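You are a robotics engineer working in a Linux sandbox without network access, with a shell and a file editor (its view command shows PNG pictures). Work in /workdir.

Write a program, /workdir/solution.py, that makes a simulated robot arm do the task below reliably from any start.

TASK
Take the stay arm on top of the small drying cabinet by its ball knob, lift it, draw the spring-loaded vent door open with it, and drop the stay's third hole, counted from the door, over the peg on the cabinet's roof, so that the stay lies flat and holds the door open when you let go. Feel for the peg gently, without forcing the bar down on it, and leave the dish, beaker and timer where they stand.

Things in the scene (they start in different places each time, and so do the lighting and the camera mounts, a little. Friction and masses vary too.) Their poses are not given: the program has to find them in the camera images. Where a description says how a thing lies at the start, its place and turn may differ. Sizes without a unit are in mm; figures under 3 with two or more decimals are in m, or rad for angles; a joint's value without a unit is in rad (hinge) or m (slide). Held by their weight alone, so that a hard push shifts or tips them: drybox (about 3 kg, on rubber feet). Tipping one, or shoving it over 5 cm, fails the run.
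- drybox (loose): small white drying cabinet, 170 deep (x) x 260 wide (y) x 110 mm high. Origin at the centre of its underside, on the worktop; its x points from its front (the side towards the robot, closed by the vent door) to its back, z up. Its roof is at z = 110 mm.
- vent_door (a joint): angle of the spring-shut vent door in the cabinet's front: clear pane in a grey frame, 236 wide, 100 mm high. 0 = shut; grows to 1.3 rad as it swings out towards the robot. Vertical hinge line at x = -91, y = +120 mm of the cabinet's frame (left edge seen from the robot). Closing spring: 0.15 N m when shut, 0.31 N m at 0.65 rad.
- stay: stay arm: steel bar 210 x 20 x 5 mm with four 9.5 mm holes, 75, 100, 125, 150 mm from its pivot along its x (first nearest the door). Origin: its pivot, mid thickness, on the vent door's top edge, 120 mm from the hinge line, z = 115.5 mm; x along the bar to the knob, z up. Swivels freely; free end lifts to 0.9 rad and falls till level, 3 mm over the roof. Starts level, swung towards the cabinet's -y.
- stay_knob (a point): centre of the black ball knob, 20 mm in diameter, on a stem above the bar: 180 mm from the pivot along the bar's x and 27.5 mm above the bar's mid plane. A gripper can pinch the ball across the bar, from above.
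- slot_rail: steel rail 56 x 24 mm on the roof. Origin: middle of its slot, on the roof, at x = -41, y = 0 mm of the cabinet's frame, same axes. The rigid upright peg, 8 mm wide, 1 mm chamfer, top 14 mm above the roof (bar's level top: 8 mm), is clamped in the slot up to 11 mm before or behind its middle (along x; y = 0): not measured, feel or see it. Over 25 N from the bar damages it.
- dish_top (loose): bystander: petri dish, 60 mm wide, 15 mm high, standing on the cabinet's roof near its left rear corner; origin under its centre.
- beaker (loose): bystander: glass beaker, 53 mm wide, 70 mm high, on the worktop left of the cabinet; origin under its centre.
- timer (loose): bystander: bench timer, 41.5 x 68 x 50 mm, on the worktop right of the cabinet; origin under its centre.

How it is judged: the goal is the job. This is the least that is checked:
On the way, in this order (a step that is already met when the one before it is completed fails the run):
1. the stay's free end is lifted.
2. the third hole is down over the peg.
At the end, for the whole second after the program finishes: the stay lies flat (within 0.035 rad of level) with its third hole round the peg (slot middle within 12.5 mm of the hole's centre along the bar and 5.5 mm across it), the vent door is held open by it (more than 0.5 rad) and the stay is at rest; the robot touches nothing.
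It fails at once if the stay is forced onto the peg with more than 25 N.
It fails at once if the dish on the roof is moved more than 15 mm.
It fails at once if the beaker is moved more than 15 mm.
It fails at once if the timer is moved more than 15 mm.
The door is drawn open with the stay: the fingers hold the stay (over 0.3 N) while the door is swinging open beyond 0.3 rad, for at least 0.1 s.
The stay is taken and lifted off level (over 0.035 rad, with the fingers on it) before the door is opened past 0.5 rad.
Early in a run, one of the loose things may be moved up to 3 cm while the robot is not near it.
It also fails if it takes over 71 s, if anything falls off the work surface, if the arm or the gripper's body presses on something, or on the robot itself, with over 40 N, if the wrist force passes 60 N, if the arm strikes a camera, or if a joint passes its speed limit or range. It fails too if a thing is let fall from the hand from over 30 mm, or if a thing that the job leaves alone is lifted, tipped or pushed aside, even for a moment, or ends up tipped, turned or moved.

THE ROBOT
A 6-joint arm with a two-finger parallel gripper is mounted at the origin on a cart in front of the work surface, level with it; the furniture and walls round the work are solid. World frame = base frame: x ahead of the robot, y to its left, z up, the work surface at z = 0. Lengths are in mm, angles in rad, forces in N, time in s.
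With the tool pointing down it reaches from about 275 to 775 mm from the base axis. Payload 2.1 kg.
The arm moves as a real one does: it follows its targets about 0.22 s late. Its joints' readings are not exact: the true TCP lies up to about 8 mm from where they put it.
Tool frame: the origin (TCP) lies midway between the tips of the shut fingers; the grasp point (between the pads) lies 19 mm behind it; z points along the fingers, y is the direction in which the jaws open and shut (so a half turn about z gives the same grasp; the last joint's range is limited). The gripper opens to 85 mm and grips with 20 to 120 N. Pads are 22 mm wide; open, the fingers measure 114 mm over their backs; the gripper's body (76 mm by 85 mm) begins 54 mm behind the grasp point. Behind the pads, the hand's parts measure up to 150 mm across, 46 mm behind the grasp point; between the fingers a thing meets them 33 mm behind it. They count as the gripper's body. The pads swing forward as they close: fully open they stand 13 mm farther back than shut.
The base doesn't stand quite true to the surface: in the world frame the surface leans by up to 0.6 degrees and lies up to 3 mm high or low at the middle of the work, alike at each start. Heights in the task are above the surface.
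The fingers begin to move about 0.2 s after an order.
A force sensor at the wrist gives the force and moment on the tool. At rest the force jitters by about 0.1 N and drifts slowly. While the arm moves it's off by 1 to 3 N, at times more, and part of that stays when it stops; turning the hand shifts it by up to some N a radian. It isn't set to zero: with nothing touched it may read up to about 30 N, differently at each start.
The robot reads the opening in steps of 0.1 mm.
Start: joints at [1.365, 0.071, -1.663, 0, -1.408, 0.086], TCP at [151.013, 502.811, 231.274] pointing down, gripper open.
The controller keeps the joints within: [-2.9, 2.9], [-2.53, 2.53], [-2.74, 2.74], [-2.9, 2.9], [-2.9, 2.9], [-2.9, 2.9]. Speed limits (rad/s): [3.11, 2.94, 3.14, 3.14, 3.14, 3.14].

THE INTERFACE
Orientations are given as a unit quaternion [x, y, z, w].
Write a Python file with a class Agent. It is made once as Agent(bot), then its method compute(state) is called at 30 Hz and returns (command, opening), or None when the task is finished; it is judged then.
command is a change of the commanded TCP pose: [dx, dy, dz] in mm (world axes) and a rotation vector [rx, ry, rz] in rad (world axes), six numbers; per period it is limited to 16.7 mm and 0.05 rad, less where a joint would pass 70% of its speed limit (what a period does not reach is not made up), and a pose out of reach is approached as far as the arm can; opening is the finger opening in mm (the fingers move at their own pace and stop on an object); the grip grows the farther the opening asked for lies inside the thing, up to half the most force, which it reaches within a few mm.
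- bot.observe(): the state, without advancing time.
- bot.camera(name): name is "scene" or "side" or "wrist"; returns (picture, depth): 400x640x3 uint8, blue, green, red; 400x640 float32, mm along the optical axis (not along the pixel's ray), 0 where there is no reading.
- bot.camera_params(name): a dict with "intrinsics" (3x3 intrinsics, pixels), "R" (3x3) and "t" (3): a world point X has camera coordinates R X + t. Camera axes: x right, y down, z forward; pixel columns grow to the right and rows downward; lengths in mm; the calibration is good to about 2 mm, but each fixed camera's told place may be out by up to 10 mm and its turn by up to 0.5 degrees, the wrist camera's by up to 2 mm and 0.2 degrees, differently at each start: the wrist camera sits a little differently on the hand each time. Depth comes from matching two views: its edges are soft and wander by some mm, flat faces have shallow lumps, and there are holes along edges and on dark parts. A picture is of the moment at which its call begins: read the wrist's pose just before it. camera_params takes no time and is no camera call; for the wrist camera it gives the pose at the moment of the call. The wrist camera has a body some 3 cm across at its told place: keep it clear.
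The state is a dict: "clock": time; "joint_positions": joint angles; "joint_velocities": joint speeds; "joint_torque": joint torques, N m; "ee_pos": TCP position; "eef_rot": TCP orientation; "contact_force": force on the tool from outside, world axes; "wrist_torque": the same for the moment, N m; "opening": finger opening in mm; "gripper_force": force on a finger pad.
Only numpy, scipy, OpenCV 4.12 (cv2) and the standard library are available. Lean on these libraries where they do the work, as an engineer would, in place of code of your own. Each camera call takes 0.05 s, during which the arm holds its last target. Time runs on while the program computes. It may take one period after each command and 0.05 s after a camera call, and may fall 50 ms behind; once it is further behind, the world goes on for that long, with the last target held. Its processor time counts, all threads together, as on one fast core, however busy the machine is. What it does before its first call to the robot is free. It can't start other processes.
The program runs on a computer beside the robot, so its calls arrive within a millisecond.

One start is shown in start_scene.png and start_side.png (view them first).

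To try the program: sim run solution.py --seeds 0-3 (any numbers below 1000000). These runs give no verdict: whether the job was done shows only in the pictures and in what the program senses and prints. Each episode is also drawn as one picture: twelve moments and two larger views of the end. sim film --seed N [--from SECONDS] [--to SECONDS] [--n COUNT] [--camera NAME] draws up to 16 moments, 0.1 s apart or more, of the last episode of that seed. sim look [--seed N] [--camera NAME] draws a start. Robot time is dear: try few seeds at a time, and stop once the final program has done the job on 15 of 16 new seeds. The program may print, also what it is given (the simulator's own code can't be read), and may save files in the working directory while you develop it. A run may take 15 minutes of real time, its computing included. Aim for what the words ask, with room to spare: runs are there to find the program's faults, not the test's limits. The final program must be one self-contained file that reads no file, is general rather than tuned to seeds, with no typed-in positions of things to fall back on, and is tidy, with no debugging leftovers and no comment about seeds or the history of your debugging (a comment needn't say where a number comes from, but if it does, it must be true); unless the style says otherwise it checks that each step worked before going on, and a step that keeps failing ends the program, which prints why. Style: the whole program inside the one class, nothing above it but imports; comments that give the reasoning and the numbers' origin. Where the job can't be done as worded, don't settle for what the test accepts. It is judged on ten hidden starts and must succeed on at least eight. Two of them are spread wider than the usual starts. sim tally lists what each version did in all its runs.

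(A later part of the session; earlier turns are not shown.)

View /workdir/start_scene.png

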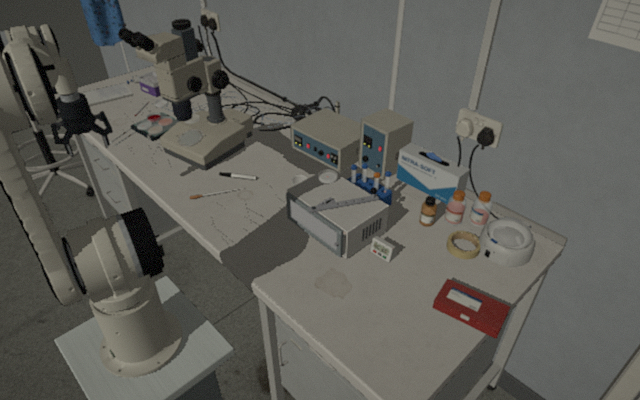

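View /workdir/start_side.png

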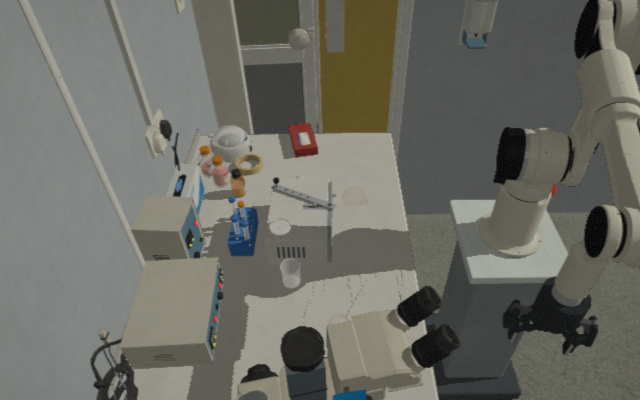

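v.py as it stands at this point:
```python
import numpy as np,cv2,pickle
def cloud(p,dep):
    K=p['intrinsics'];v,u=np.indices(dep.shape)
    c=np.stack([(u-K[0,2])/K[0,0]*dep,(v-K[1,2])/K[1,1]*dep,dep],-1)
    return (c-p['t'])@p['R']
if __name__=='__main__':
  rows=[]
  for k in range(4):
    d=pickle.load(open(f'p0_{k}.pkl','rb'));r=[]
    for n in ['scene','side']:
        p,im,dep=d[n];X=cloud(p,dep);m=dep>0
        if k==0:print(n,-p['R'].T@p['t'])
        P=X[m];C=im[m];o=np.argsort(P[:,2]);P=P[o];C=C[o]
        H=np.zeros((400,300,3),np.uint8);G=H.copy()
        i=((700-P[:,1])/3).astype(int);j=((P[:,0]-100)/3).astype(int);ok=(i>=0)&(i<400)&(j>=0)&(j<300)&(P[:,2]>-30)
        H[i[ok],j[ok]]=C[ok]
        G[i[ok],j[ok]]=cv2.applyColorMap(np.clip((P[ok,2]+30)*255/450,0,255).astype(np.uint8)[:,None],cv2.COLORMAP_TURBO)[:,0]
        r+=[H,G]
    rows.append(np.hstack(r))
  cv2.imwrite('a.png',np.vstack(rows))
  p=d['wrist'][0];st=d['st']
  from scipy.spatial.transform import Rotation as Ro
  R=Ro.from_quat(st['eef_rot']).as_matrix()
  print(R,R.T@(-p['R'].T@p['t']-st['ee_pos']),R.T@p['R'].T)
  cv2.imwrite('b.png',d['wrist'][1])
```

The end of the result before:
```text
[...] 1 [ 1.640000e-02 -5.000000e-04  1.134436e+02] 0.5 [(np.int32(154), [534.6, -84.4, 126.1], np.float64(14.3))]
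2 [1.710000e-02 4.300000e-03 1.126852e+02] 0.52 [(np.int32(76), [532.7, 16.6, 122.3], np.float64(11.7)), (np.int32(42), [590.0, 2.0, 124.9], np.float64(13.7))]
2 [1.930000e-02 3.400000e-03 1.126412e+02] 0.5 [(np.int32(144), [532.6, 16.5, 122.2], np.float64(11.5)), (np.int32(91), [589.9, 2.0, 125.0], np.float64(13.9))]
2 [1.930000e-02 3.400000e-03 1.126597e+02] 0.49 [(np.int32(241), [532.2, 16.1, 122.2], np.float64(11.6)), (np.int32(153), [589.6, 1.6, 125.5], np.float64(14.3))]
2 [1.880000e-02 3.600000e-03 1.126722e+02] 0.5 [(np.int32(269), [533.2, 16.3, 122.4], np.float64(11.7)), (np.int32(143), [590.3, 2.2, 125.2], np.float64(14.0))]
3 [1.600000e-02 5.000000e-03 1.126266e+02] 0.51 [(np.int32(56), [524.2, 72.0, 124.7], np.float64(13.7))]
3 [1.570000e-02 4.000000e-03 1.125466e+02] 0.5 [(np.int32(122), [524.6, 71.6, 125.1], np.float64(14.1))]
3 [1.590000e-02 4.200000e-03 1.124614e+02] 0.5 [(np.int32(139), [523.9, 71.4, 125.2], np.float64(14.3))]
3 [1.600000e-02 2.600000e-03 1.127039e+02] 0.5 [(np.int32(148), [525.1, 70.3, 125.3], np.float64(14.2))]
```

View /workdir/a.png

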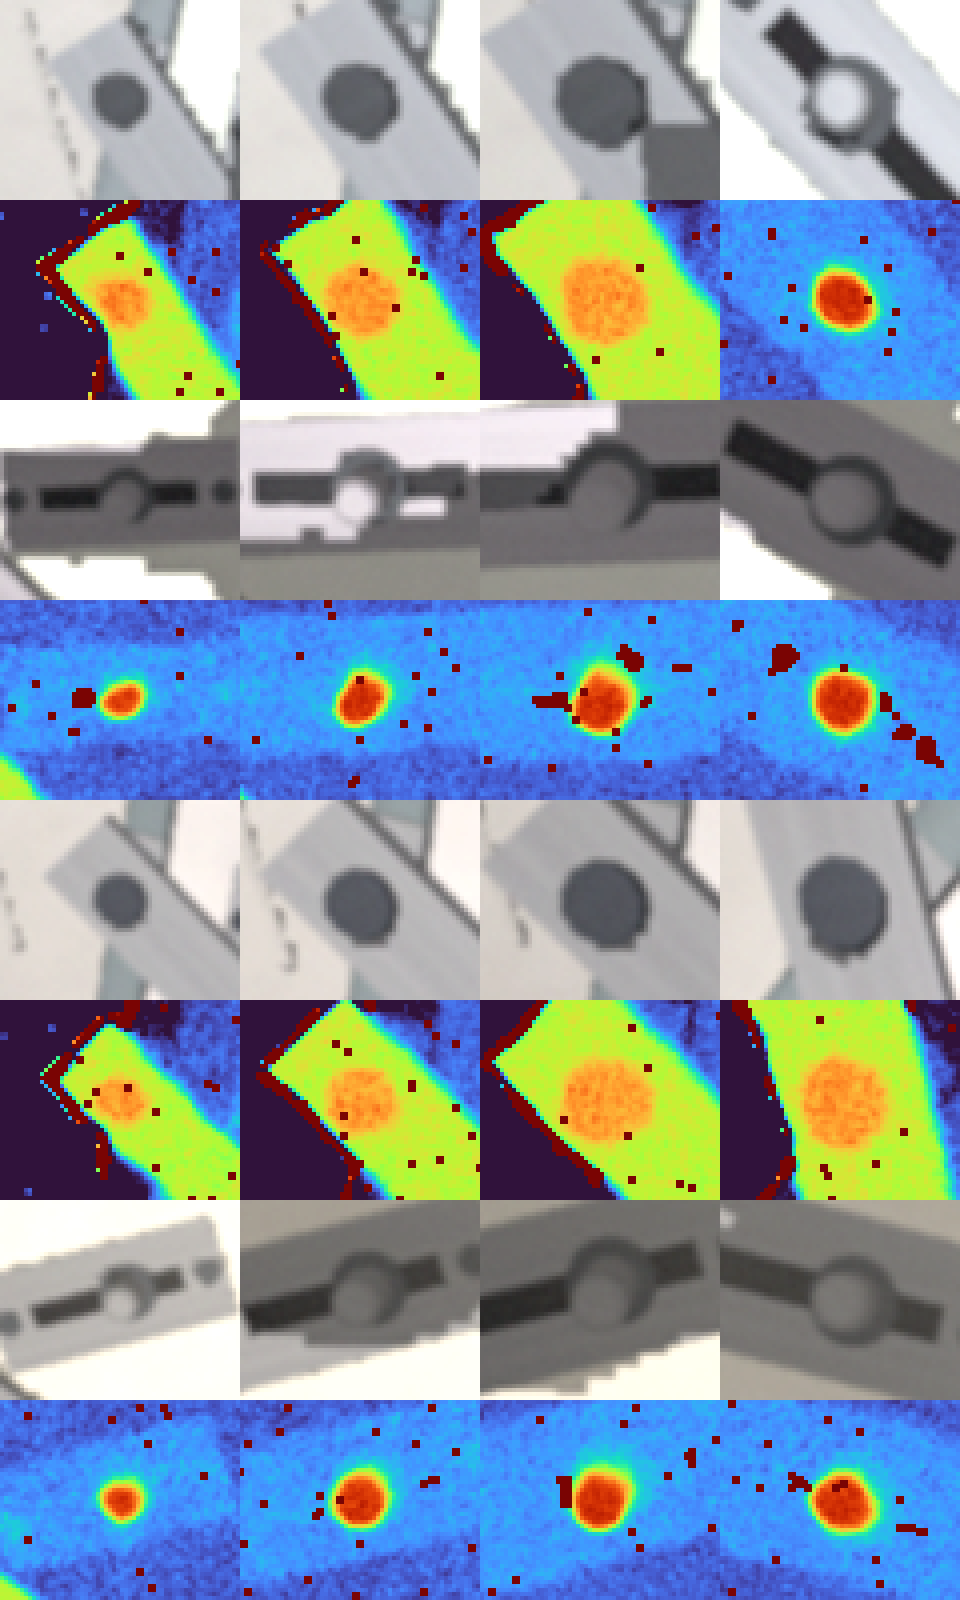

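```bash
cd /workdir; cat > solution.py <<'E'
import cv2
import numpy as np
from scipy.optimize import brentq, least_squares
from scipy.spatial.transform import Rotation


class Agent:
    """Props the cabinet's vent door open by hooking the stay's third hole over the peg.

    The knob is pinched with the wrist camera on the door's side of the hand, where it sees
    the holes and the peg in one picture. Their offset is measured there, so the errors of
    arm and camera cancel, and the wrist force guards and guides the last millimetres.

    A "posture" is (door angle, stay's swivel in the cabinet's frame, stay's lift), in rad.
    The "roof frame" is the cabinet's frame moved up to its roof. Lengths are in mm.
    The steps are generators that yield one command per control period.
    """

    RATE = 30

    # From the task's description, in the roof frame.
    ROOF_HEIGHT = 110.0
    ROOF_SIZE = np.array([170.0, 260.0])
    HINGE = np.array([-91.0, 120.0, 5.5])  # at the height of the stay's pivot
    DOOR_ARM = 120.0
    SLOT_X, SLOT_PLAY, PEG_TOP = -41.0, 11.0, 14.0
    # From the task's description, in the stay's frame.
    KNOB = np.array([180.0, 0.0, 27.5])
    KNOB_RADIUS = 10.0
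    HOLE = np.array([125.0, 0.0, 0.0])
    HOLE_PITCH = 25.0

    # The bar's underside (3 mm over the roof) meets the peg's top at a lift of 11 / 125.
    TOUCH_LIFT = 0.088
    HOVER_LIFT = 0.12  # 4 mm of air over the peg
    CARRY_LIFT = 0.2  # 14 mm of air
    # The ball's centre sits this far behind the fingertips: well on the pads, with the tips
    # 13 mm clear of the bar.
    GRIP_DEPTH = 12.0
    APPROACH_OPENING = 50.0
    GRIP_OPENING = 15.0
    WRIST_LIMIT = 2.78  # the last joint stops at 2.9; the rest is for the hand's tilt

    class Failure(Exception):
        """A step did not work; the message says why."""

    def __init__(self, bot):
        self.bot = bot
        self.state = bot.observe()
        self.pos = np.array(self.state["ee_pos"], float)  # commanded TCP pose
        self.rot = Rotation.from_quat(self.state["eef_rot"])
        self.opening = 85.0
        self.roof_pos = self.roof_rot = self.peg = None  # peg: its top, in the roof frame
        self.posture = self.grip_rot = None
        self.trim = np.zeros(3)  # measured correction of the hand's place, roof axes
        self.script = self.run()

    def compute(self, state):
        self.state = state
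        try:
            return next(self.script), self.opening
        except StopIteration:
            return None
        except self.Failure as why:
            print(f"Giving up: {why}")
            return None

    # ---------------------------------------------------------------- the job

    def run(self):
        yield from self.retry(self.take_knob)
        yield from self.draw_door()
        yield from self.retry(self.hook_on)
        yield from self.let_go()
        self.check_hooked()
        print("Done: the stay lies flat with the peg through its third hole.")

    def retry(self, step, tries=3):
        for left in reversed(range(tries)):
            try:
                return (yield from step())
            except self.Failure as why:
                if not left:
                    raise
                print(f"Trying again: {why}")

    def take_knob(self):
        self.opening = 85.0
        centre = self.locate_cabinet()
        # From 210 mm over the roof the camera takes in all of it. The hand is already
        # turned most of the way to its grip, with the camera towards the robot's left.
        heading = np.arctan2(centre[1], centre[0]) + 2.5
        rot = Rotation.from_euler("xz", [np.pi, heading])
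        yield from self.move_to(centre + [0, 0, 210] + rot.apply([10, -23, 0]), rot)
        self.survey(centre)
        self.choose_grip()

        self.opening = self.APPROACH_OPENING
        pos, rot = self.hand_pose(self.posture)
        yield from self.move_to(pos - rot.apply([0, 0, 50]), rot)
        # A second, closer look cancels the arm's error here, and shows whether the cabinet
        # has been moved since the survey.
        expected = self.stay_point(self.posture, self.KNOB)
        shift = self.find_knob(self.roof_cloud(), expected) - expected
        if np.linalg.norm(shift) > 6:
            raise self.Failure("the knob is not where the survey put it")
        self.roof_pos = self.roof_pos + self.roof_rot.apply(shift)

        # Aiming at a door ajar by 1 mm means that any centring by the closing fingers
        # pushes against the soft spring, and does not pull on the shut door.
        self.posture = self.posture + [1 / self.DOOR_ARM, 0, 0]
        yield from self.move_to(*self.hand_pose(self.posture), speed=60, max_force=12)
        self.opening = self.GRIP_OPENING
        yield from self.wait(1.2)
        if not self.holding():
            yield from self.let_go()
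            raise self.Failure("the fingers did not close on the ball")

    def draw_door(self):
        """Lifts the stay, then opens the door, keeping the bar to the side of the peg."""
        yield from self.steer(self.posture + [0.03, 0, self.CARRY_LIFT], speed=45)
        yield from self.steer(self.posture_at([0, -30], self.CARRY_LIFT), speed=50)

    def hook_on(self):
        yield from self.aim()
        yield from self.feel_down()

    def aim(self):
        """Measures the third hole against the peg, and trims the hand's place to suit."""
        # A knob's move shows fully at the hole along the bar, but sideways and upwards
        # only by the ratio of their distances from the pivot.
        lever = np.array([1, 1, 1]) * self.KNOB[0] / self.HOLE[0]
        lever[0] = 1
        trims = []
        # The bar (half width 10) must leave the peg (radius 4) in view. Depth edges wander
        # from view to view, so several are averaged.
        for aside in (30, 27, 24, 21):
            yield from self.steer(self.posture_at([0, -aside], self.HOVER_LIFT))
            yield from self.wait(0.5)
            cloud = self.roof_cloud()
            peg = self.find_peg(cloud, self.peg)
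            hole = self.find_hole(cloud)
            error = (hole - peg) - (self.stay_point(self.posture, self.HOLE) - self.peg)
            axes = self.stay_frame(self.posture)[1]
            trims.append(self.trim - axes.apply(lever * axes.inv().apply(error)))
            self.trim = np.mean(trims, axis=0)
        if np.linalg.norm(self.trim) > 15:
            raise self.Failure("the stay is not where the hand should be holding it")

    def feel_down(self):
        yield from self.steer(self.posture_at([0, 0], self.HOVER_LIFT))
        yield from self.wait(0.4)
        rest = yield from self.mean_force()
        lift = self.HOVER_LIFT
        while lift > 0:
            lift -= 3 / self.KNOB[0] / self.RATE
            self.posture = self.posture_at([0, 0], lift)
            yield self.command(*self.hand_pose(self.posture))
            if np.linalg.norm(self.force() - rest) > 6:
                break
        yield from self.wait(0.5)

    def let_go(self):
        self.opening = self.APPROACH_OPENING
        yield from self.wait(0.9)
        yield from self.move_to(self.pos - self.rot.apply([0, 0, 60]), self.rot, speed=80)

    def check_hooked(self):
        pass

    # ---------------------------------------------------------------- the linkage

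    def stay_frame(self, posture):
        door, swivel, lift = posture
        pivot = self.HINGE - self.DOOR_ARM * np.array([np.sin(door), np.cos(door), 0])
        return pivot, Rotation.from_euler("yz", [-lift, swivel])

    def stay_point(self, posture, point):
        pivot, axes = self.stay_frame(posture)
        return pivot + axes.apply(point)

    def posture_at(self, offset, lift):
        """The posture that has the third hole above the peg plus an (x, y) offset."""
        def span(door):
            return self.peg[:2] + offset - self.stay_frame((door, 0, 0))[0][:2]

        door = brentq(lambda d: np.hypot(*span(d)) - self.HOLE[0] * np.cos(lift), 0, 1.3)
        x, y = span(door)
        return np.array([door, np.arctan2(y, x), lift])

    def hand_pose(self, posture):
        """The hand turns and tilts with the stay, so the ball need not slip in the pads."""
        rot = self.roof_rot * self.stay_frame(posture)[1] * self.grip_rot
        knob = self.roof_pos + self.roof_rot.apply(self.stay_point(posture, self.KNOB) + self.trim)
        return knob + rot.apply([0, 0, self.GRIP_DEPTH]), rot

    def choose_grip(self):
        """Pinches square across the bar, or as nearly so as the last joint's range allows."""
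        skew = 0.0
        for posture in (self.posture, self.posture_at([0, 0], 0)):
            knob = self.roof_pos + self.roof_rot.apply(self.stay_point(posture, self.KNOB))
            bar = (self.roof_rot * self.stay_frame(posture)[1]).apply([1, 0, 0])
            # Pointing down, the last joint is the base's angle less the tool's heading.
            joint = np.arctan2(knob[1], knob[0]) - (np.arctan2(bar[1], bar[0]) + np.pi)
            skew = max(skew, -self.WRIST_LIMIT - joint)
        self.grip_rot = Rotation.from_euler("xz", [np.pi, np.pi - skew])

    # ---------------------------------------------------------------- moving

    def command(self, pos, rot):
        step = np.r_[pos - self.pos, (rot * self.rot.inv()).as_rotvec()]
        self.pos, self.rot = pos, rot
        return step

    def wait(self, seconds):
        for _ in range(round(seconds * self.RATE)):
            yield np.zeros(6)

    def ramp(self, seconds):
        """Shares of a move, one per period, starting and ending at rest."""
        count = int(max(seconds, 0.3) * self.RATE)
        return (1 - np.cos(np.pi * np.arange(1, count + 1) / count)) / 2

    def force(self):
        return np.array(self.state["contact_force"], float)

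    def mean_force(self, periods=6):
        total = np.zeros(3)
        for _ in range(periods):
            yield np.zeros(6)
            total += self.force()
        return total / periods

    def holding(self):
        return abs(self.state["opening"] - 2 * self.KNOB_RADIUS) < 4 and self.state["gripper_force"] > 2

    def move_to(self, pos, rot, speed=220.0, max_force=25.0):
        """A straight move of the empty hand, at a mean speed in mm/s; waits till it is there."""
        start, start_rot, rest = self.pos, self.rot, self.force()
        turn = (rot * start_rot.inv()).as_rotvec()
        seconds = max(np.linalg.norm(pos - start) / speed, np.linalg.norm(turn) / 0.6, 0.8)
        for share in self.ramp(seconds):
            yield self.command(start + share * (pos - start),
                               Rotation.from_rotvec(share * turn) * start_rot)
            if np.linalg.norm(self.force() - rest) > max_force:
                yield from self.move_to(start, start_rot, speed, np.inf)
                raise self.Failure("the hand met something on its way")
        yield from self.wait(0.6)

    def steer(self, posture, speed=30.0):
        """Leads the held stay to a posture, at a mean speed of the knob in mm/s."""
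        start, rest = self.posture, self.force()
        # A fresh trim is blended in on the way.
        slack = self.pos - self.hand_pose(start)[0]
        distance = np.linalg.norm(self.hand_pose(posture)[0] - self.pos)
        for share in self.ramp(distance / speed):
            self.posture = start + share * (posture - start)
            pos, rot = self.hand_pose(self.posture)
            yield self.command(pos + (1 - share) * slack, rot)
            if not self.holding():
                raise self.Failure("the knob slipped out of the fingers")
            if np.linalg.norm(self.force() - rest) > 15:
                raise self.Failure("the stay is caught on something")

    # ---------------------------------------------------------------- seeing

    def cloud(self, name):
        """A world point for each pixel (NaN without a reading), and the camera's place."""
        params = self.bot.camera_params(name)
        depth = self.bot.camera(name)[1]
        K, R, t = (np.asarray(params[key], float) for key in ("intrinsics", "R", "t"))
        v, u = np.indices(depth.shape)
        z = np.where(depth > 0, depth, np.nan)
        points = np.dstack([(u - K[0, 2]) / K[0, 0] * z, (v - K[1, 2]) / K[1, 1] * z, z])
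        return (points.reshape(-1, 3) - t)[depth.ravel() > 0] @ R, -t @ R

    def roof_cloud(self):
        """The wrist camera's points in the roof frame; also notes the camera's place there."""
        points, eye = self.cloud("wrist")
        axes = self.roof_rot.as_matrix()
        self.eye = (eye - self.roof_pos) @ axes
        return (points - self.roof_pos) @ axes

    @staticmethod
    def patches(xy, cell, narrowest):
        """Splits points into connected patches, dropping what is narrower than given."""
        if not len(xy):
            return []
        size = int(narrowest / cell) | 1
        index = ((xy - xy.min(axis=0)) / cell).astype(int) + size + 2
        grid = np.zeros(index.max(axis=0) + size + 3, np.uint8)
        grid[tuple(index.T)] = 1
        grid = cv2.morphologyEx(grid, cv2.MORPH_CLOSE, np.ones((3, 3), np.uint8))
        grid = cv2.morphologyEx(grid, cv2.MORPH_OPEN,
                                cv2.getStructuringElement(cv2.MORPH_ELLIPSE, (size, size)))
        count, labels = cv2.connectedComponents(grid)
        return [labels[tuple(index.T)] == label for label in range(1, count)]

    @staticmethod
    def rectangle(xy):
        """Centre, (short, long) sides and the short side's heading, within a quarter turn of x."""
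        centre, sides, degrees = cv2.minAreaRect(xy.astype(np.float32))
        heading = np.radians(degrees) + (np.pi / 2 if sides[0] > sides[1] else 0)
        return np.array(centre), np.sort(sides), (heading + np.pi / 2) % np.pi - np.pi / 2

    def fit_plane(self, points, bands):
        """z = (x, y, 1) . plane, refitted to the points within ever narrower bands."""
        if len(points) < 100:
            raise self.Failure("a face that should be in view is not")
        points = points[::len(points) // 4000 + 1]
        terms = np.c_[points[:, :2], np.ones(len(points))]
        plane = np.array([0, 0, np.median(points[:, 2])])
        for band in bands:
            near = abs(terms @ plane - points[:, 2]) < band
            plane = np.linalg.lstsq(terms[near], points[near, 2], rcond=None)[0]
        return plane

    def locate_cabinet(self):
        """The roof's rough centre, from the fixed cameras: a roof-sized patch at roof height."""
        points = np.vstack([self.cloud(name)[0] for name in ("scene", "side")])
        # The band allows for the cameras' 10 mm and 0.5 degrees; the arm reaches 775 mm.
        reach = np.hypot(points[:, 0], points[:, 1])
        xy = points[(abs(points[:, 2] - self.ROOF_HEIGHT) < 22) & (reach > 275) & (reach < 850), :2]
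        best, centre = 120.0, None
        for patch in self.patches(xy, 5, 70):
            middle, sides, _ = self.rectangle(xy[patch])
            misfit = np.linalg.norm(sides - self.ROOF_SIZE)
            if misfit < best and np.hypot(*middle) < 775:
                best, centre = misfit, middle
        if centre is None:
            raise self.Failure("the fixed cameras do not show the cabinet")
        return np.r_[centre, self.ROOF_HEIGHT]

    def survey(self, centre):
        """Finds the roof frame, the peg and the stay's posture in one view from above."""
        points = self.cloud("wrist")[0] - centre
        points = points[(abs(points[:, 2] - 15) < 45) & (np.hypot(points[:, 0], points[:, 1]) < 230)]
        plane = self.fit_plane(points[np.hypot(points[:, 0], points[:, 1]) < 100], (4, 2, 1.2, 1.2))
        tilt = Rotation.align_vectors([[-plane[0], -plane[1], 1]], [[0, 0, 1]])[0]
        points = (points - [0, 0, plane[2]]) @ tilt.as_matrix()

        # The bar and the rail may cut the roof in two; the door's top lies below the band.
        xy = points[abs(points[:, 2]) < 1.5, :2]
        parts = self.patches(xy, 2, 24)
        if not parts:
            raise self.Failure("the wrist camera does not show the roof")
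        middle, sides, heading = self.rectangle(xy[np.any(parts, axis=0)])
        if abs(sides - self.ROOF_SIZE).max() > 12:
            raise self.Failure("the roof's outline has the wrong size")
        turn = Rotation.from_euler("z", heading)
        self.roof_pos = centre + [0, 0, plane[2]] + tilt.apply([*middle, 0])
        self.roof_rot = tilt * turn
        points = (points - [*middle, 0]) @ turn.as_matrix()

        # With the door shut the knob lies on a circle about the pivot, and nothing else
        # there stands so high.
        pivot = self.stay_frame((0, 0, 0))[0]
        radius = np.hypot(*(points - pivot)[:, :2].T)
        height = pivot[2] + self.KNOB[2]
        ball = points[(abs(radius - self.KNOB[0]) < 15) & (abs(points[:, 2] - height - 6) < 6)]
        if len(ball) < 20:
            raise self.Failure("the knob is not in view")
        knob = self.find_knob(points, np.r_[np.median(ball[:, :2], axis=0), height])
        self.posture = np.array([0, np.arctan2(*(knob - pivot)[1::-1]), 0])
        self.peg = self.find_peg(points, [self.SLOT_X, 0, self.PEG_TOP], self.SLOT_PLAY + 7)

    def find_knob(self, points, guess):
        """The ball's centre, fitted to its upper part, away from the soft edges."""
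        cap = points[(np.linalg.norm(points - guess, axis=1) < 18) & (points[:, 2] > guess[2] + 3)]
        if len(cap) < 20:
            raise self.Failure("the knob is not in view")
        return least_squares(lambda c: np.linalg.norm(cap - c, axis=1) - self.KNOB_RADIUS,
                             np.r_[cap[:, :2].mean(axis=0), guess[2]],
                             loss="soft_l1", f_scale=0.5).x

    def find_peg(self, points, guess, within=9.0):
        """The middle of the peg's top."""
        near = points[(np.hypot(*(points - guess)[:, :2].T) < within)
                      & (abs(points[:, 2] - self.PEG_TOP) < 3.5)]
        if len(near) < 12:
            raise self.Failure("the peg is not in view")
        top = np.percentile(near[:, 2], 75)
        near = near[near[:, 2] > top - 2.5]
        near = near[np.hypot(*(near - np.median(near, axis=0))[:, :2].T) < 6]
        return np.r_[near[:, :2].mean(axis=0), top]

    def find_hole(self, points):
        """The third hole's centre at mid thickness, as the mean of holes two to four."""
        pivot, axes = self.stay_frame(self.posture)
        points = (points - pivot) @ axes.as_matrix() - self.HOLE
        eye = axes.inv().apply(self.eye - pivot) - self.HOLE
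        points = points[(abs(points[:, 0]) < 55) & (abs(points[:, 1]) < 30) & (points[:, 2] < 10)]
        face = points[(abs(points[:, 0]) < 35) & (abs(points[:, 1]) < 8) & (points[:, 2] > -5)]
        plane = self.fit_plane(face, (3, 1.5, 1, 1))
        # Each ray is followed to the bar's mid plane, 2.5 mm under its face: the rays that
        # pass through a hole cross that plane evenly about the hole's centre.
        below = points[:, :2] @ plane[:2] + plane[2] - 2.5 - points[:, 2]
        above = eye[2] - (eye[:2] @ plane[:2] + plane[2] - 2.5)
        through = below > 5
        xy = (eye + (points[through] - eye) * (above / (above + below[through]))[:, None])[:, :2]
        centres = []
        for patch in self.patches(xy, 0.5, 3):
            middle = xy[patch].mean(axis=0)
            if np.ptp(xy[patch], axis=0).max() < 12:
                centres.append(middle)
        centres = np.reshape(centres, (-1, 2))
        holes = []
        for x in (-self.HOLE_PITCH, 0, self.HOLE_PITCH):
            holes.extend(centres[np.hypot(*(centres - [x, 0]).T) < 10] - [x, 0])
        if len(holes) < 2:
            raise self.Failure("the stay's holes are not in view")
        middle = np.mean(holes, axis=0)
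        return pivot + axes.apply(self.HOLE + [*middle, middle @ plane[:2] + plane[2] - 2.5])
E
cat > dbg_tail.py <<'E'

import pickle, os
_A = Agent
class _Bot:
    def __init__(s,b): s.b=b; s.shots=[]
    def observe(s): return s.b.observe()
    def camera_params(s,n): return s.b.camera_params(n)
    def camera(s,n):
        st=s.b.observe();p=s.b.camera_params(n);r=s.b.camera(n); s.shots.append((n,st,p)+tuple(r)); return r
class Agent(_A):
    def __init__(s,bot):
        super().__init__(_Bot(bot)); s.log=[]
        np.set_printoptions(precision=2,suppress=True,linewidth=150)
    def compute(s,st):
        r=super().compute(st)
        s.log.append(np.r_[st['clock'],st['ee_pos'],s.pos,st['contact_force'],st['wrist_torque'],st['opening'],st['gripper_force'],s.posture if s.posture is not None else [0,0,0],st['joint_positions']])
        if r is None:
            k=len([f for f in os.listdir('.') if f.startswith('d_')])
            pickle.dump((np.array(s.log),s.bot.shots),open(f'd_{k}.pkl','wb'));print('saved',k,'q6min',np.array(s.log)[:,-1].min())
        return r
    def find_hole(s,p):
        r=super().find_hole(p);print('%.1f hole'%s.state['clock'],r,'model',s.stay_point(s.posture,s.HOLE),'trim',s.trim);return r
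    def find_peg(s,*a):
        r=super().find_peg(*a);print('%.1f peg'%s.state['clock'],r);return r
    def find_knob(s,p,g):
        r=super().find_knob(p,g);print('%.1f knob'%s.state['clock'],r,g);return r
    def choose_grip(s):
        super().choose_grip();print('roof',s.roof_pos,s.roof_rot.as_rotvec(),'posture',s.posture,'skew',np.pi-s.grip_rot.as_euler('xyz')[2])
    def let_go(s):
        s.roof_cloud(); yield from super().let_go(); s.roof_cloud()
E
cat > pl.py <<'E'
import sys,pickle,numpy as np,cv2
def plot(L,t0,t1):
    L=L[(L[:,0]>=t0)&(L[:,0]<=t1)];W=1200;out=[]
    for name,Y in [('F',L[:,7:10]-L[0,7:10]),('lag',L[:,1:4]-L[:,4:7]),('open/gf',L[:,13:15]),('posture',L[:,15:18])]:
        H=300 if name=='F' else 130
        im=np.full((H,W,3),255,np.uint8);lo,hi=Y.min()-.01,Y.max()+.01
        if name=='lag':lo,hi=-2,2
        x=((L[:,0]-L[0,0])/(L[-1,0]-L[0,0])*(W-1))
        for t in range(int(L[0,0])+1,int(L[-1,0])+1):
            xx=int((t-L[0,0])/(L[-1,0]-L[0,0])*(W-1));cv2.line(im,(xx,0),(xx,H),(230,)*3);cv2.putText(im,str(t),(xx,H-3),0,.35,(0,0,0))
        y0=int((hi)/(hi-lo)*H);cv2.line(im,(0,y0),(W,y0),(180,)*3)
        for j,c in zip(range(Y.shape[1]),[(0,0,255),(0,160,0),(255,0,0)]):
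            cv2.polylines(im,[np.c_[x,(hi-Y[:,j])/(hi-lo)*H].astype(np.int32)],False,c)
        cv2.putText(im,f'{name} {lo:.1f}..{hi:.1f}',(5,15),0,.5,(0,0,0));out.append(im)
    return np.vstack(out)
t0,t1=float(sys.argv[1]),float(sys.argv[2])
cv2.imwrite('a.png',np.vstack([plot(pickle.load(open(f'd_{k}.pkl','rb'))[0],t0,t1) for k in sys.argv[3:]]))
E
cat solution.py dbg_tail.py > dbg.py; sim run dbg.py --seeds 0-1; python3 pl.py 5 99 0 1
```

View /workdir/a.png

```text
seed 0: ran (26.6 s)
  peaks (forces smoothed over 0.04 s; joint_speed as a share of its limit): {'wrist_N': 4.01, 'joint_speed': 0.44}
  printed:
    3.7 knob [  45.01 -123.23   31.99] [  42.74 -120.83   33.  ]
    3.7 peg [-37.62   1.61  14.  ]
    roof [594.29   1.24 112.82] [ 0.   -0.02 -0.29] posture [ 0.   -0.74  0.  ] skew 0.0
    5.2 knob [  44.92 -124.73   32.51] [  42.39 -120.86   33.  ]
    11.1 peg [-40.82   4.    14.83]
    11.1 hole [-35.49 -26.54  20.45] model [-37.62 -28.39  20.46] trim [0. 0. 0.]
    11.9 peg [-41.21   4.22  14.82]
    11.9 hole [-40.36 -22.86  21.16] model [-37.62 -25.39  20.46] trim [-5.64 -0.03  1.48]
    12.8 peg [-40.84   4.1   14.76]
    12.8 hole [-41.11 -19.74  21.36] model [-37.62 -22.39  20.46] trim [-6.09 -0.03  1.59]
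    13.6 peg [-41.03   4.26  14.74]
    13.6 hole [-40.98 -16.64  21.25] model [-37.62 -19.39  20.46] trim [-6.   -0.1   1.52]
    Done: the stay lies flat with the peg through its third hole.
    saved 0 q6min -2.6341228941796975
seed 1: ran (26.7 s)
  peaks (forces smoothed over 0.04 s; joint_speed as a share of its limit): {'wrist_N': 3.12, 'joint_speed': 0.48}
  printed:
    3.4 knob [  20.83 -144.33   32.1 ] [  18.11 -140.24   33.  ]
    3.4 peg [-30.71   1.74  13.39]
    roof [554.82  79.49 112.61] [ 0.   -0.02  0.28] posture [ 0.   -0.91  0.  ] skew 0.371078238754488
    4.9 knob [  19.81 -145.55   32.29] [  19.25 -142.29   33.  ]
    11.1 peg [-30.98   2.93  14.71]
    11.1 hole [-29.52 -27.57  20.5 ] model [-30.71 -28.26  20.46] trim [0. 0. 0.]
    12.0 peg [-31.1    3.08  14.66]
    12.0 hole [-30.56 -24.2   21.57] model [-30.71 -25.26  20.46] trim [-1.53  0.52  1.94]
    12.8 peg [-31.13   3.17  14.65]
    12.8 hole [-30.94 -20.84  21.62] model [-30.71 -22.26  20.46] trim [-1.8   0.68  2.07]
    13.7 peg [-30.95   3.27  14.66]
    13.7 hole [-31.08 -17.94  21.67] model [-30.71 -19.26  20.46] trim [-1.87  0.68  2.13]
    Done: the stay lies flat with the peg through its third hole.
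    saved 1 q6min -2.70662754072541
seed 0 drawn, picture: /workdir/pics/film_10_0.png
seed 1 drawn, picture: /workdir/pics/film_10_1.png
2 run
```

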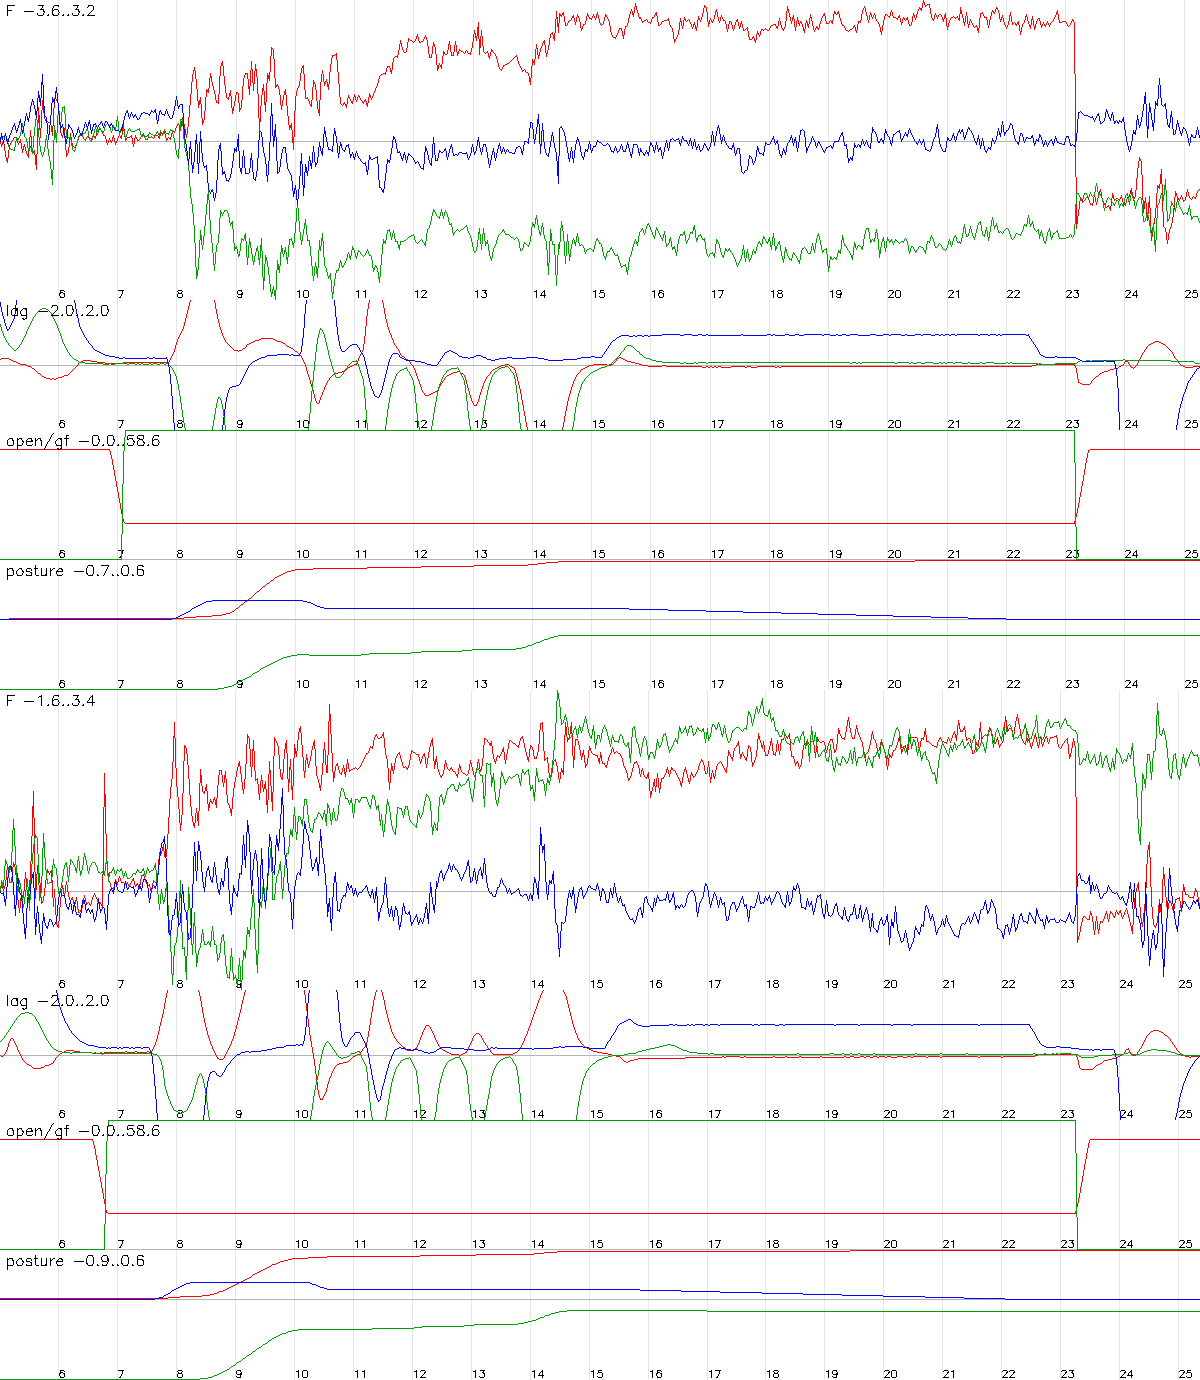

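```bash
cd /workdir; cat > sh.py <<'E'
import sys
from v import *
rows=[]
for k in sys.argv[2:]:
    L,S=pickle.load(open(f'd_{k}.pkl','rb'));r=[]
    for i in eval(sys.argv[1]):
        n,st,p,im,dep=S[i];X=cloud(p,dep);G=cv2.applyColorMap(np.clip((X[...,2]-95)*255/60,0,255).astype(np.uint8),cv2.COLORMAP_TURBO);G[dep==0]=0
        r.append(cv2.resize(np.vstack([cv2.convertScaleAbs(im,alpha=1.4),G]),None,fx=.6,fy=.6,interpolation=cv2.INTER_AREA))
    rows.append(np.hstack(r))
cv2.imwrite('a.png',np.vstack(rows))
E
python3 sh.py 2,3,-3,-2,-1 0 1
```

View /workdir/a.png

View /workdir/pics/film_10_0.png

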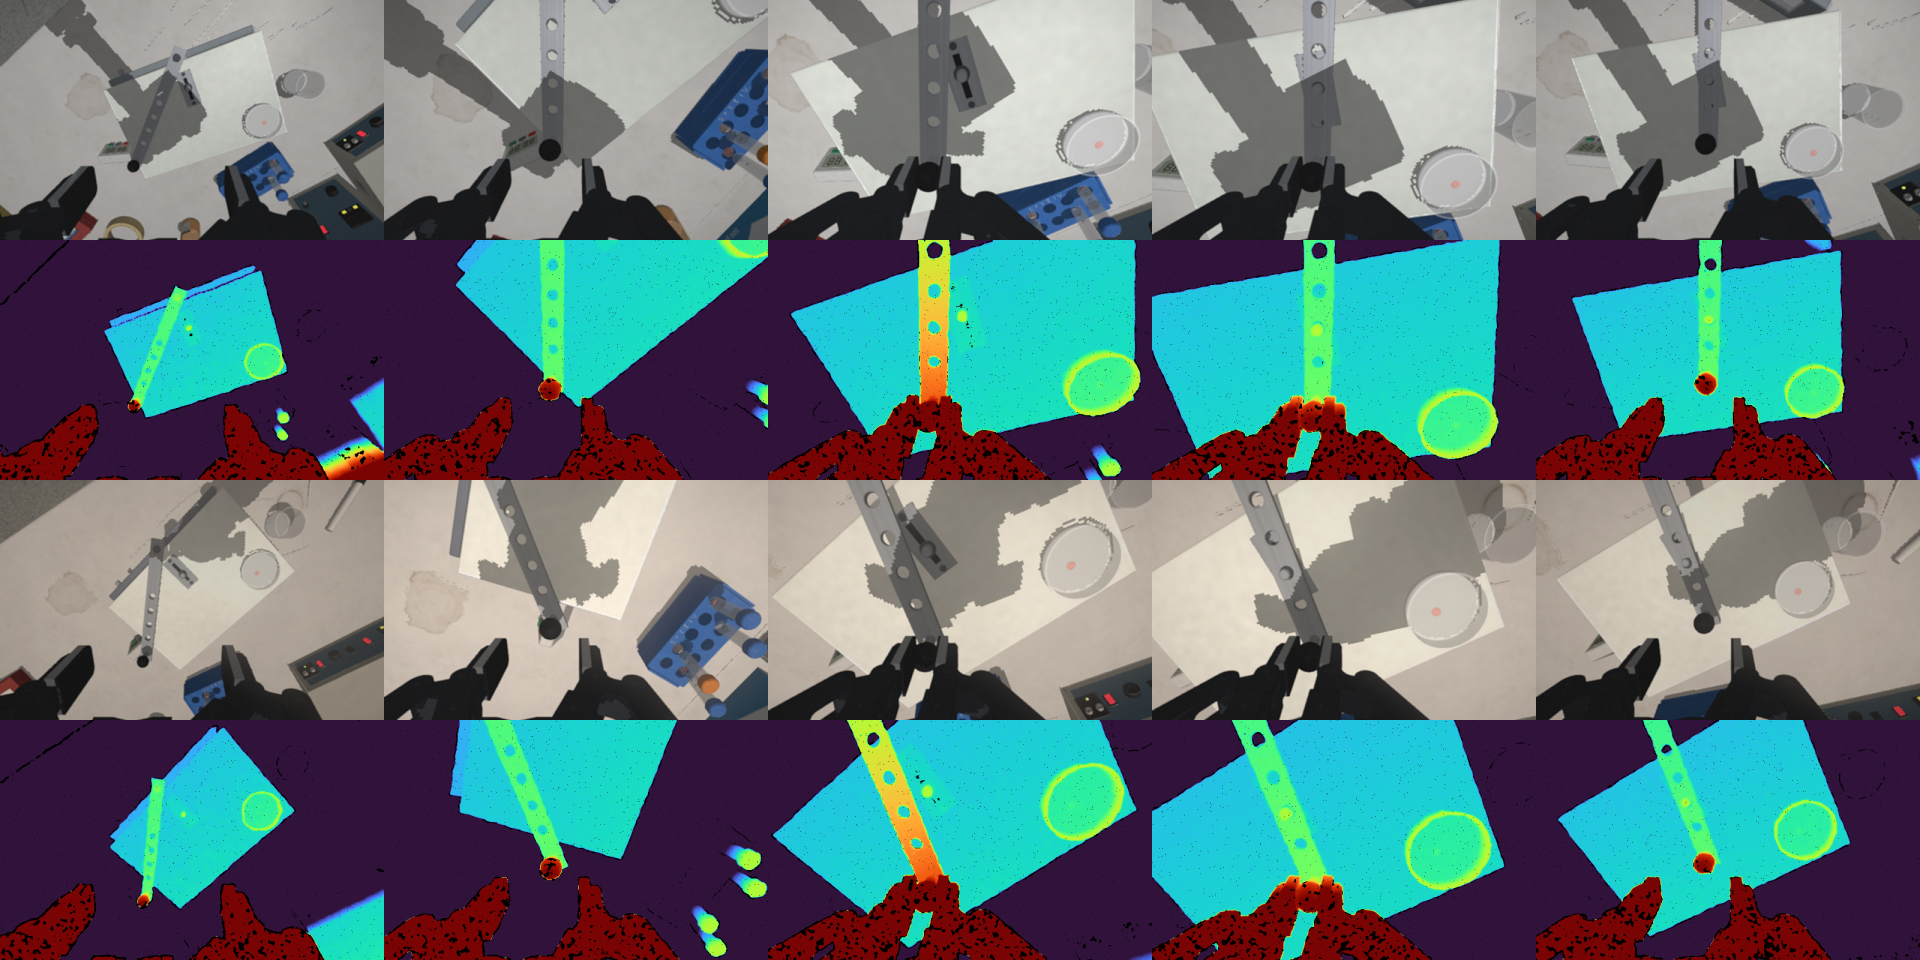

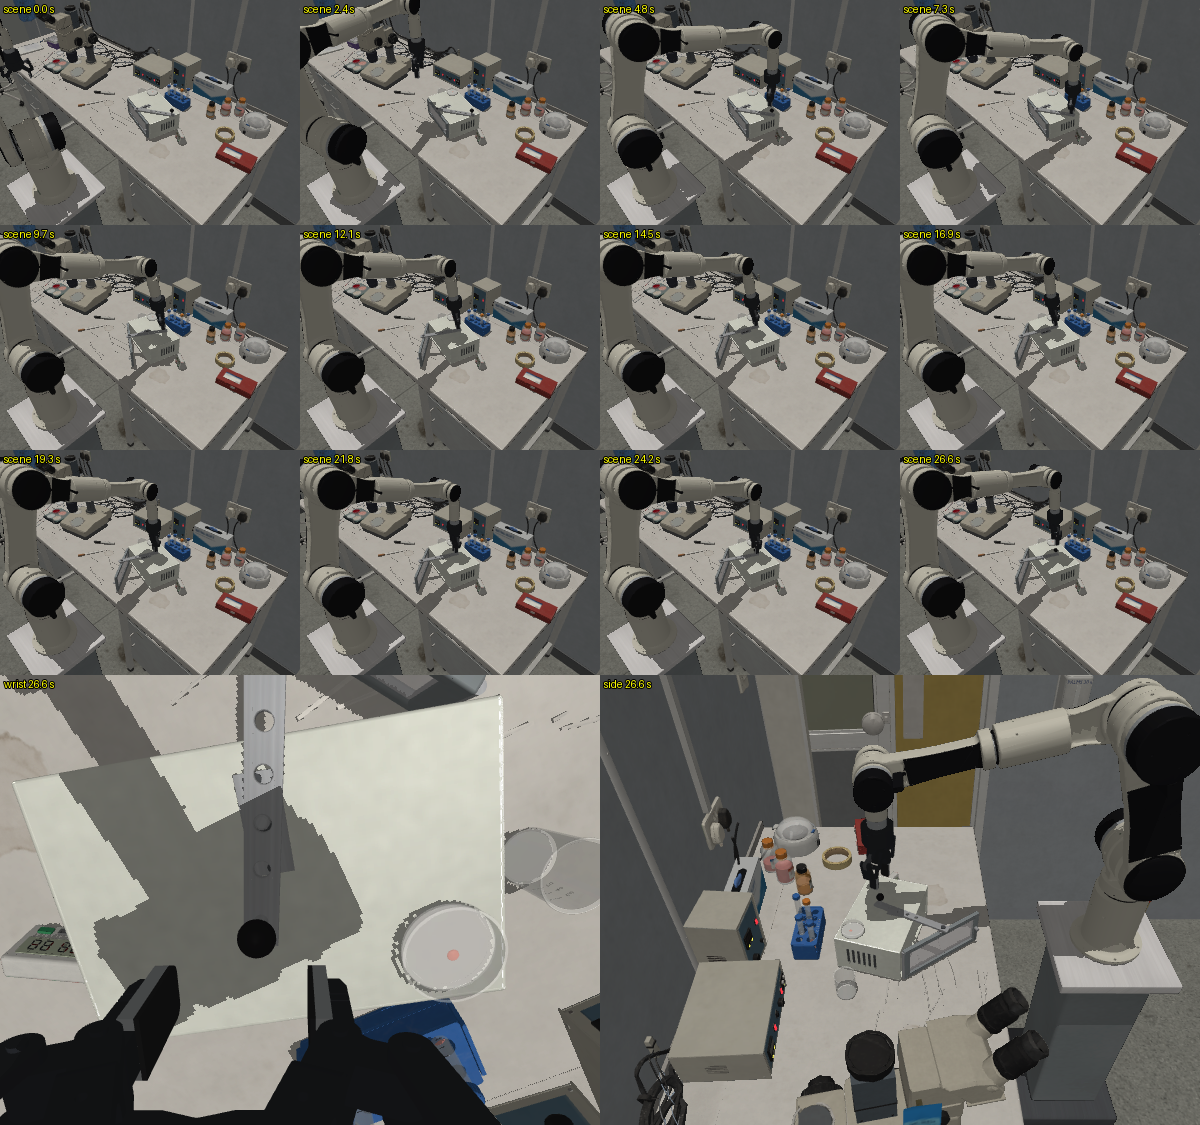

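```bash
cd /workdir; cat > off.py <<'E'
import sys,pickle,numpy as np,cv2
from solution import Agent
np.set_printoptions(precision=2,suppress=True,linewidth=150)
class B:
    def __init__(s,S):s.S=S;s.i=0
    def observe(s):return s.S[0][1]
    def camera_params(s,n):return s.S[s.i][2]
    def camera(s,n):s.i+=1;return s.S[s.i-1][3:]
ims=[]
for k in sys.argv[1:]:
    L,S=pickle.load(open(f'd_{k}.pkl','rb'));b=B(S);a=Agent(b)
    r=a.rectangle
    def rr(xy):
        o=r(xy);print(o);return o
    a.rectangle=rr
    c=a.locate_cabinet();a.survey(c);b.i=2;P=a.roof_cloud()
    P=P[(abs(P[:,0])<130)&(abs(P[:,1])<180)&(abs(P[:,2])<50)]
    G=np.zeros((720,520,3),np.uint8);col=cv2.applyColorMap(np.clip((P[:,2]+6)*255/18,0,255).astype(np.uint8)[:,None],cv2.COLORMAP_TURBO)[:,0]
    for di in(0,-1):
      for dj in (0,-1):G[((180-P[:,1])*2).astype(int)+di,((P[:,0]+130)*2).astype(int)+dj]=col
    cv2.rectangle(G,(90,100),(430,620),(255,255,255));cv2.circle(G,(78,360),3,(0,0,0));ims.append(G)
cv2.imwrite('b.png',np.hstack(ims))
E
python3 off.py 0 1
cat > inj.py <<'E'
_B=Agent
class Agent(_B):
    def feel_down(s):
        for off in ([4,0],[0,4],[1.4,0],[-1.4,0],[0,1.4]):
            yield from s.steer(s.posture_at(off,0.11)); yield from s.wait(.4)
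            rest=yield from s.mean_force(); lift=.11
            while lift>0.06:
                lift-=3/180/30; s.posture=s.posture_at(off,lift); yield s.command(*s.hand_pose(s.posture))
                if np.linalg.norm(s.force()-rest)>3: break
            yield from s.wait(.6)
            print(off,'%.1f'%s.state['clock'],'lift %.3f'%lift,s.stay_frame(s.posture)[1].inv().apply(s.roof_rot.inv().apply(s.force()-rest)))
            yield from s.steer(s.posture_at(off,0.11))
        yield from super().feel_down()
E
cat solution.py dbg_tail.py inj.py > dbg.py; sim run dbg.py --seeds 2; python3 pl.py 14 99 2
```

View /workdir/b.png

View /workdir/a.png

```text
(array([590.18,  -1.45]), array([197.22, 282.51]), np.float64(-0.3374403532923429))
(array([549.42, 571.91]), array([112.84, 177.99]), np.float64(0.7657580827274137))
(array([4.12, 2.69]), array([177.74, 257.61]), np.float64(-0.2873526847745689))
(array([554.03,  74.  ]), array([200.48, 303.89]), np.float64(0.3095724364345087))
(array([591.22, 555.35]), array([67.15, 72.53]), np.float64(-0.0066439211294753164))
(array([0.79, 5.49]), array([176.98, 257.11]), np.float64(0.28046498453681035))
seed 2: ran (47.63 s)
  peaks (forces smoothed over 0.04 s; joint_speed as a share of its limit): {'wrist_N': 6.76, 'joint_speed': 0.43}
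  printed:
    3.8 knob [  60.85 -103.62   31.97] [  59.51 -101.68   33.  ]
    3.8 peg [-26.19  -0.45  13.88]
    roof [616.44  -2.69 112.58] [ 0.01 -0.02 -0.24] posture [ 0.  -0.6  0. ] skew 0.01913974610972602
    5.2 knob [  61.61 -105.24   32.75] [  57.68 -101.46   33.  ]
    10.8 peg [-30.42   2.57  14.64]
    10.8 hole [-24.42 -29.32  20.51] model [-26.19 -30.45  20.46] trim [0. 0. 0.]
    11.7 peg [-30.56   2.71  14.74]
    11.7 hole [-30.26 -24.35  21.09] model [-26.19 -27.45  20.46] trim [-6.11  1.8   1.35]
    12.5 peg [-30.64   2.7   14.67]
    12.5 hole [-30.42 -21.19  21.32] model [-26.19 -24.45  20.46] trim [-6.27  1.83  1.52]
    13.3 peg [-30.84   2.68  14.61]
    13.3 hole [-30.54 -18.3   21.25] model [-26.19 -21.45  20.46] trim [-6.35  1.76  1.49]
    [4, 0] 17.3 lift 0.082 [-1.64 -0.43  6.22]
    [0, 4] 21.1 lift 0.077 [-2.08 -0.41  6.29]
    [1.4, 0] 25.9 lift 0.060 [ 0.05 -0.19 -0.05]
    [-1.4, 0] 30.7 lift 0.060 [2.41 0.11 0.89]
    [0, 1.4] 35.0 lift 0.068 [ 1.67 -3.21  0.75]
    Done: the stay lies flat with the peg through its third hole.
    saved 2 q6min -2.714661434889906
seed 2 drawn, picture: /workdir/pics/film_11_2.png
1 run
```

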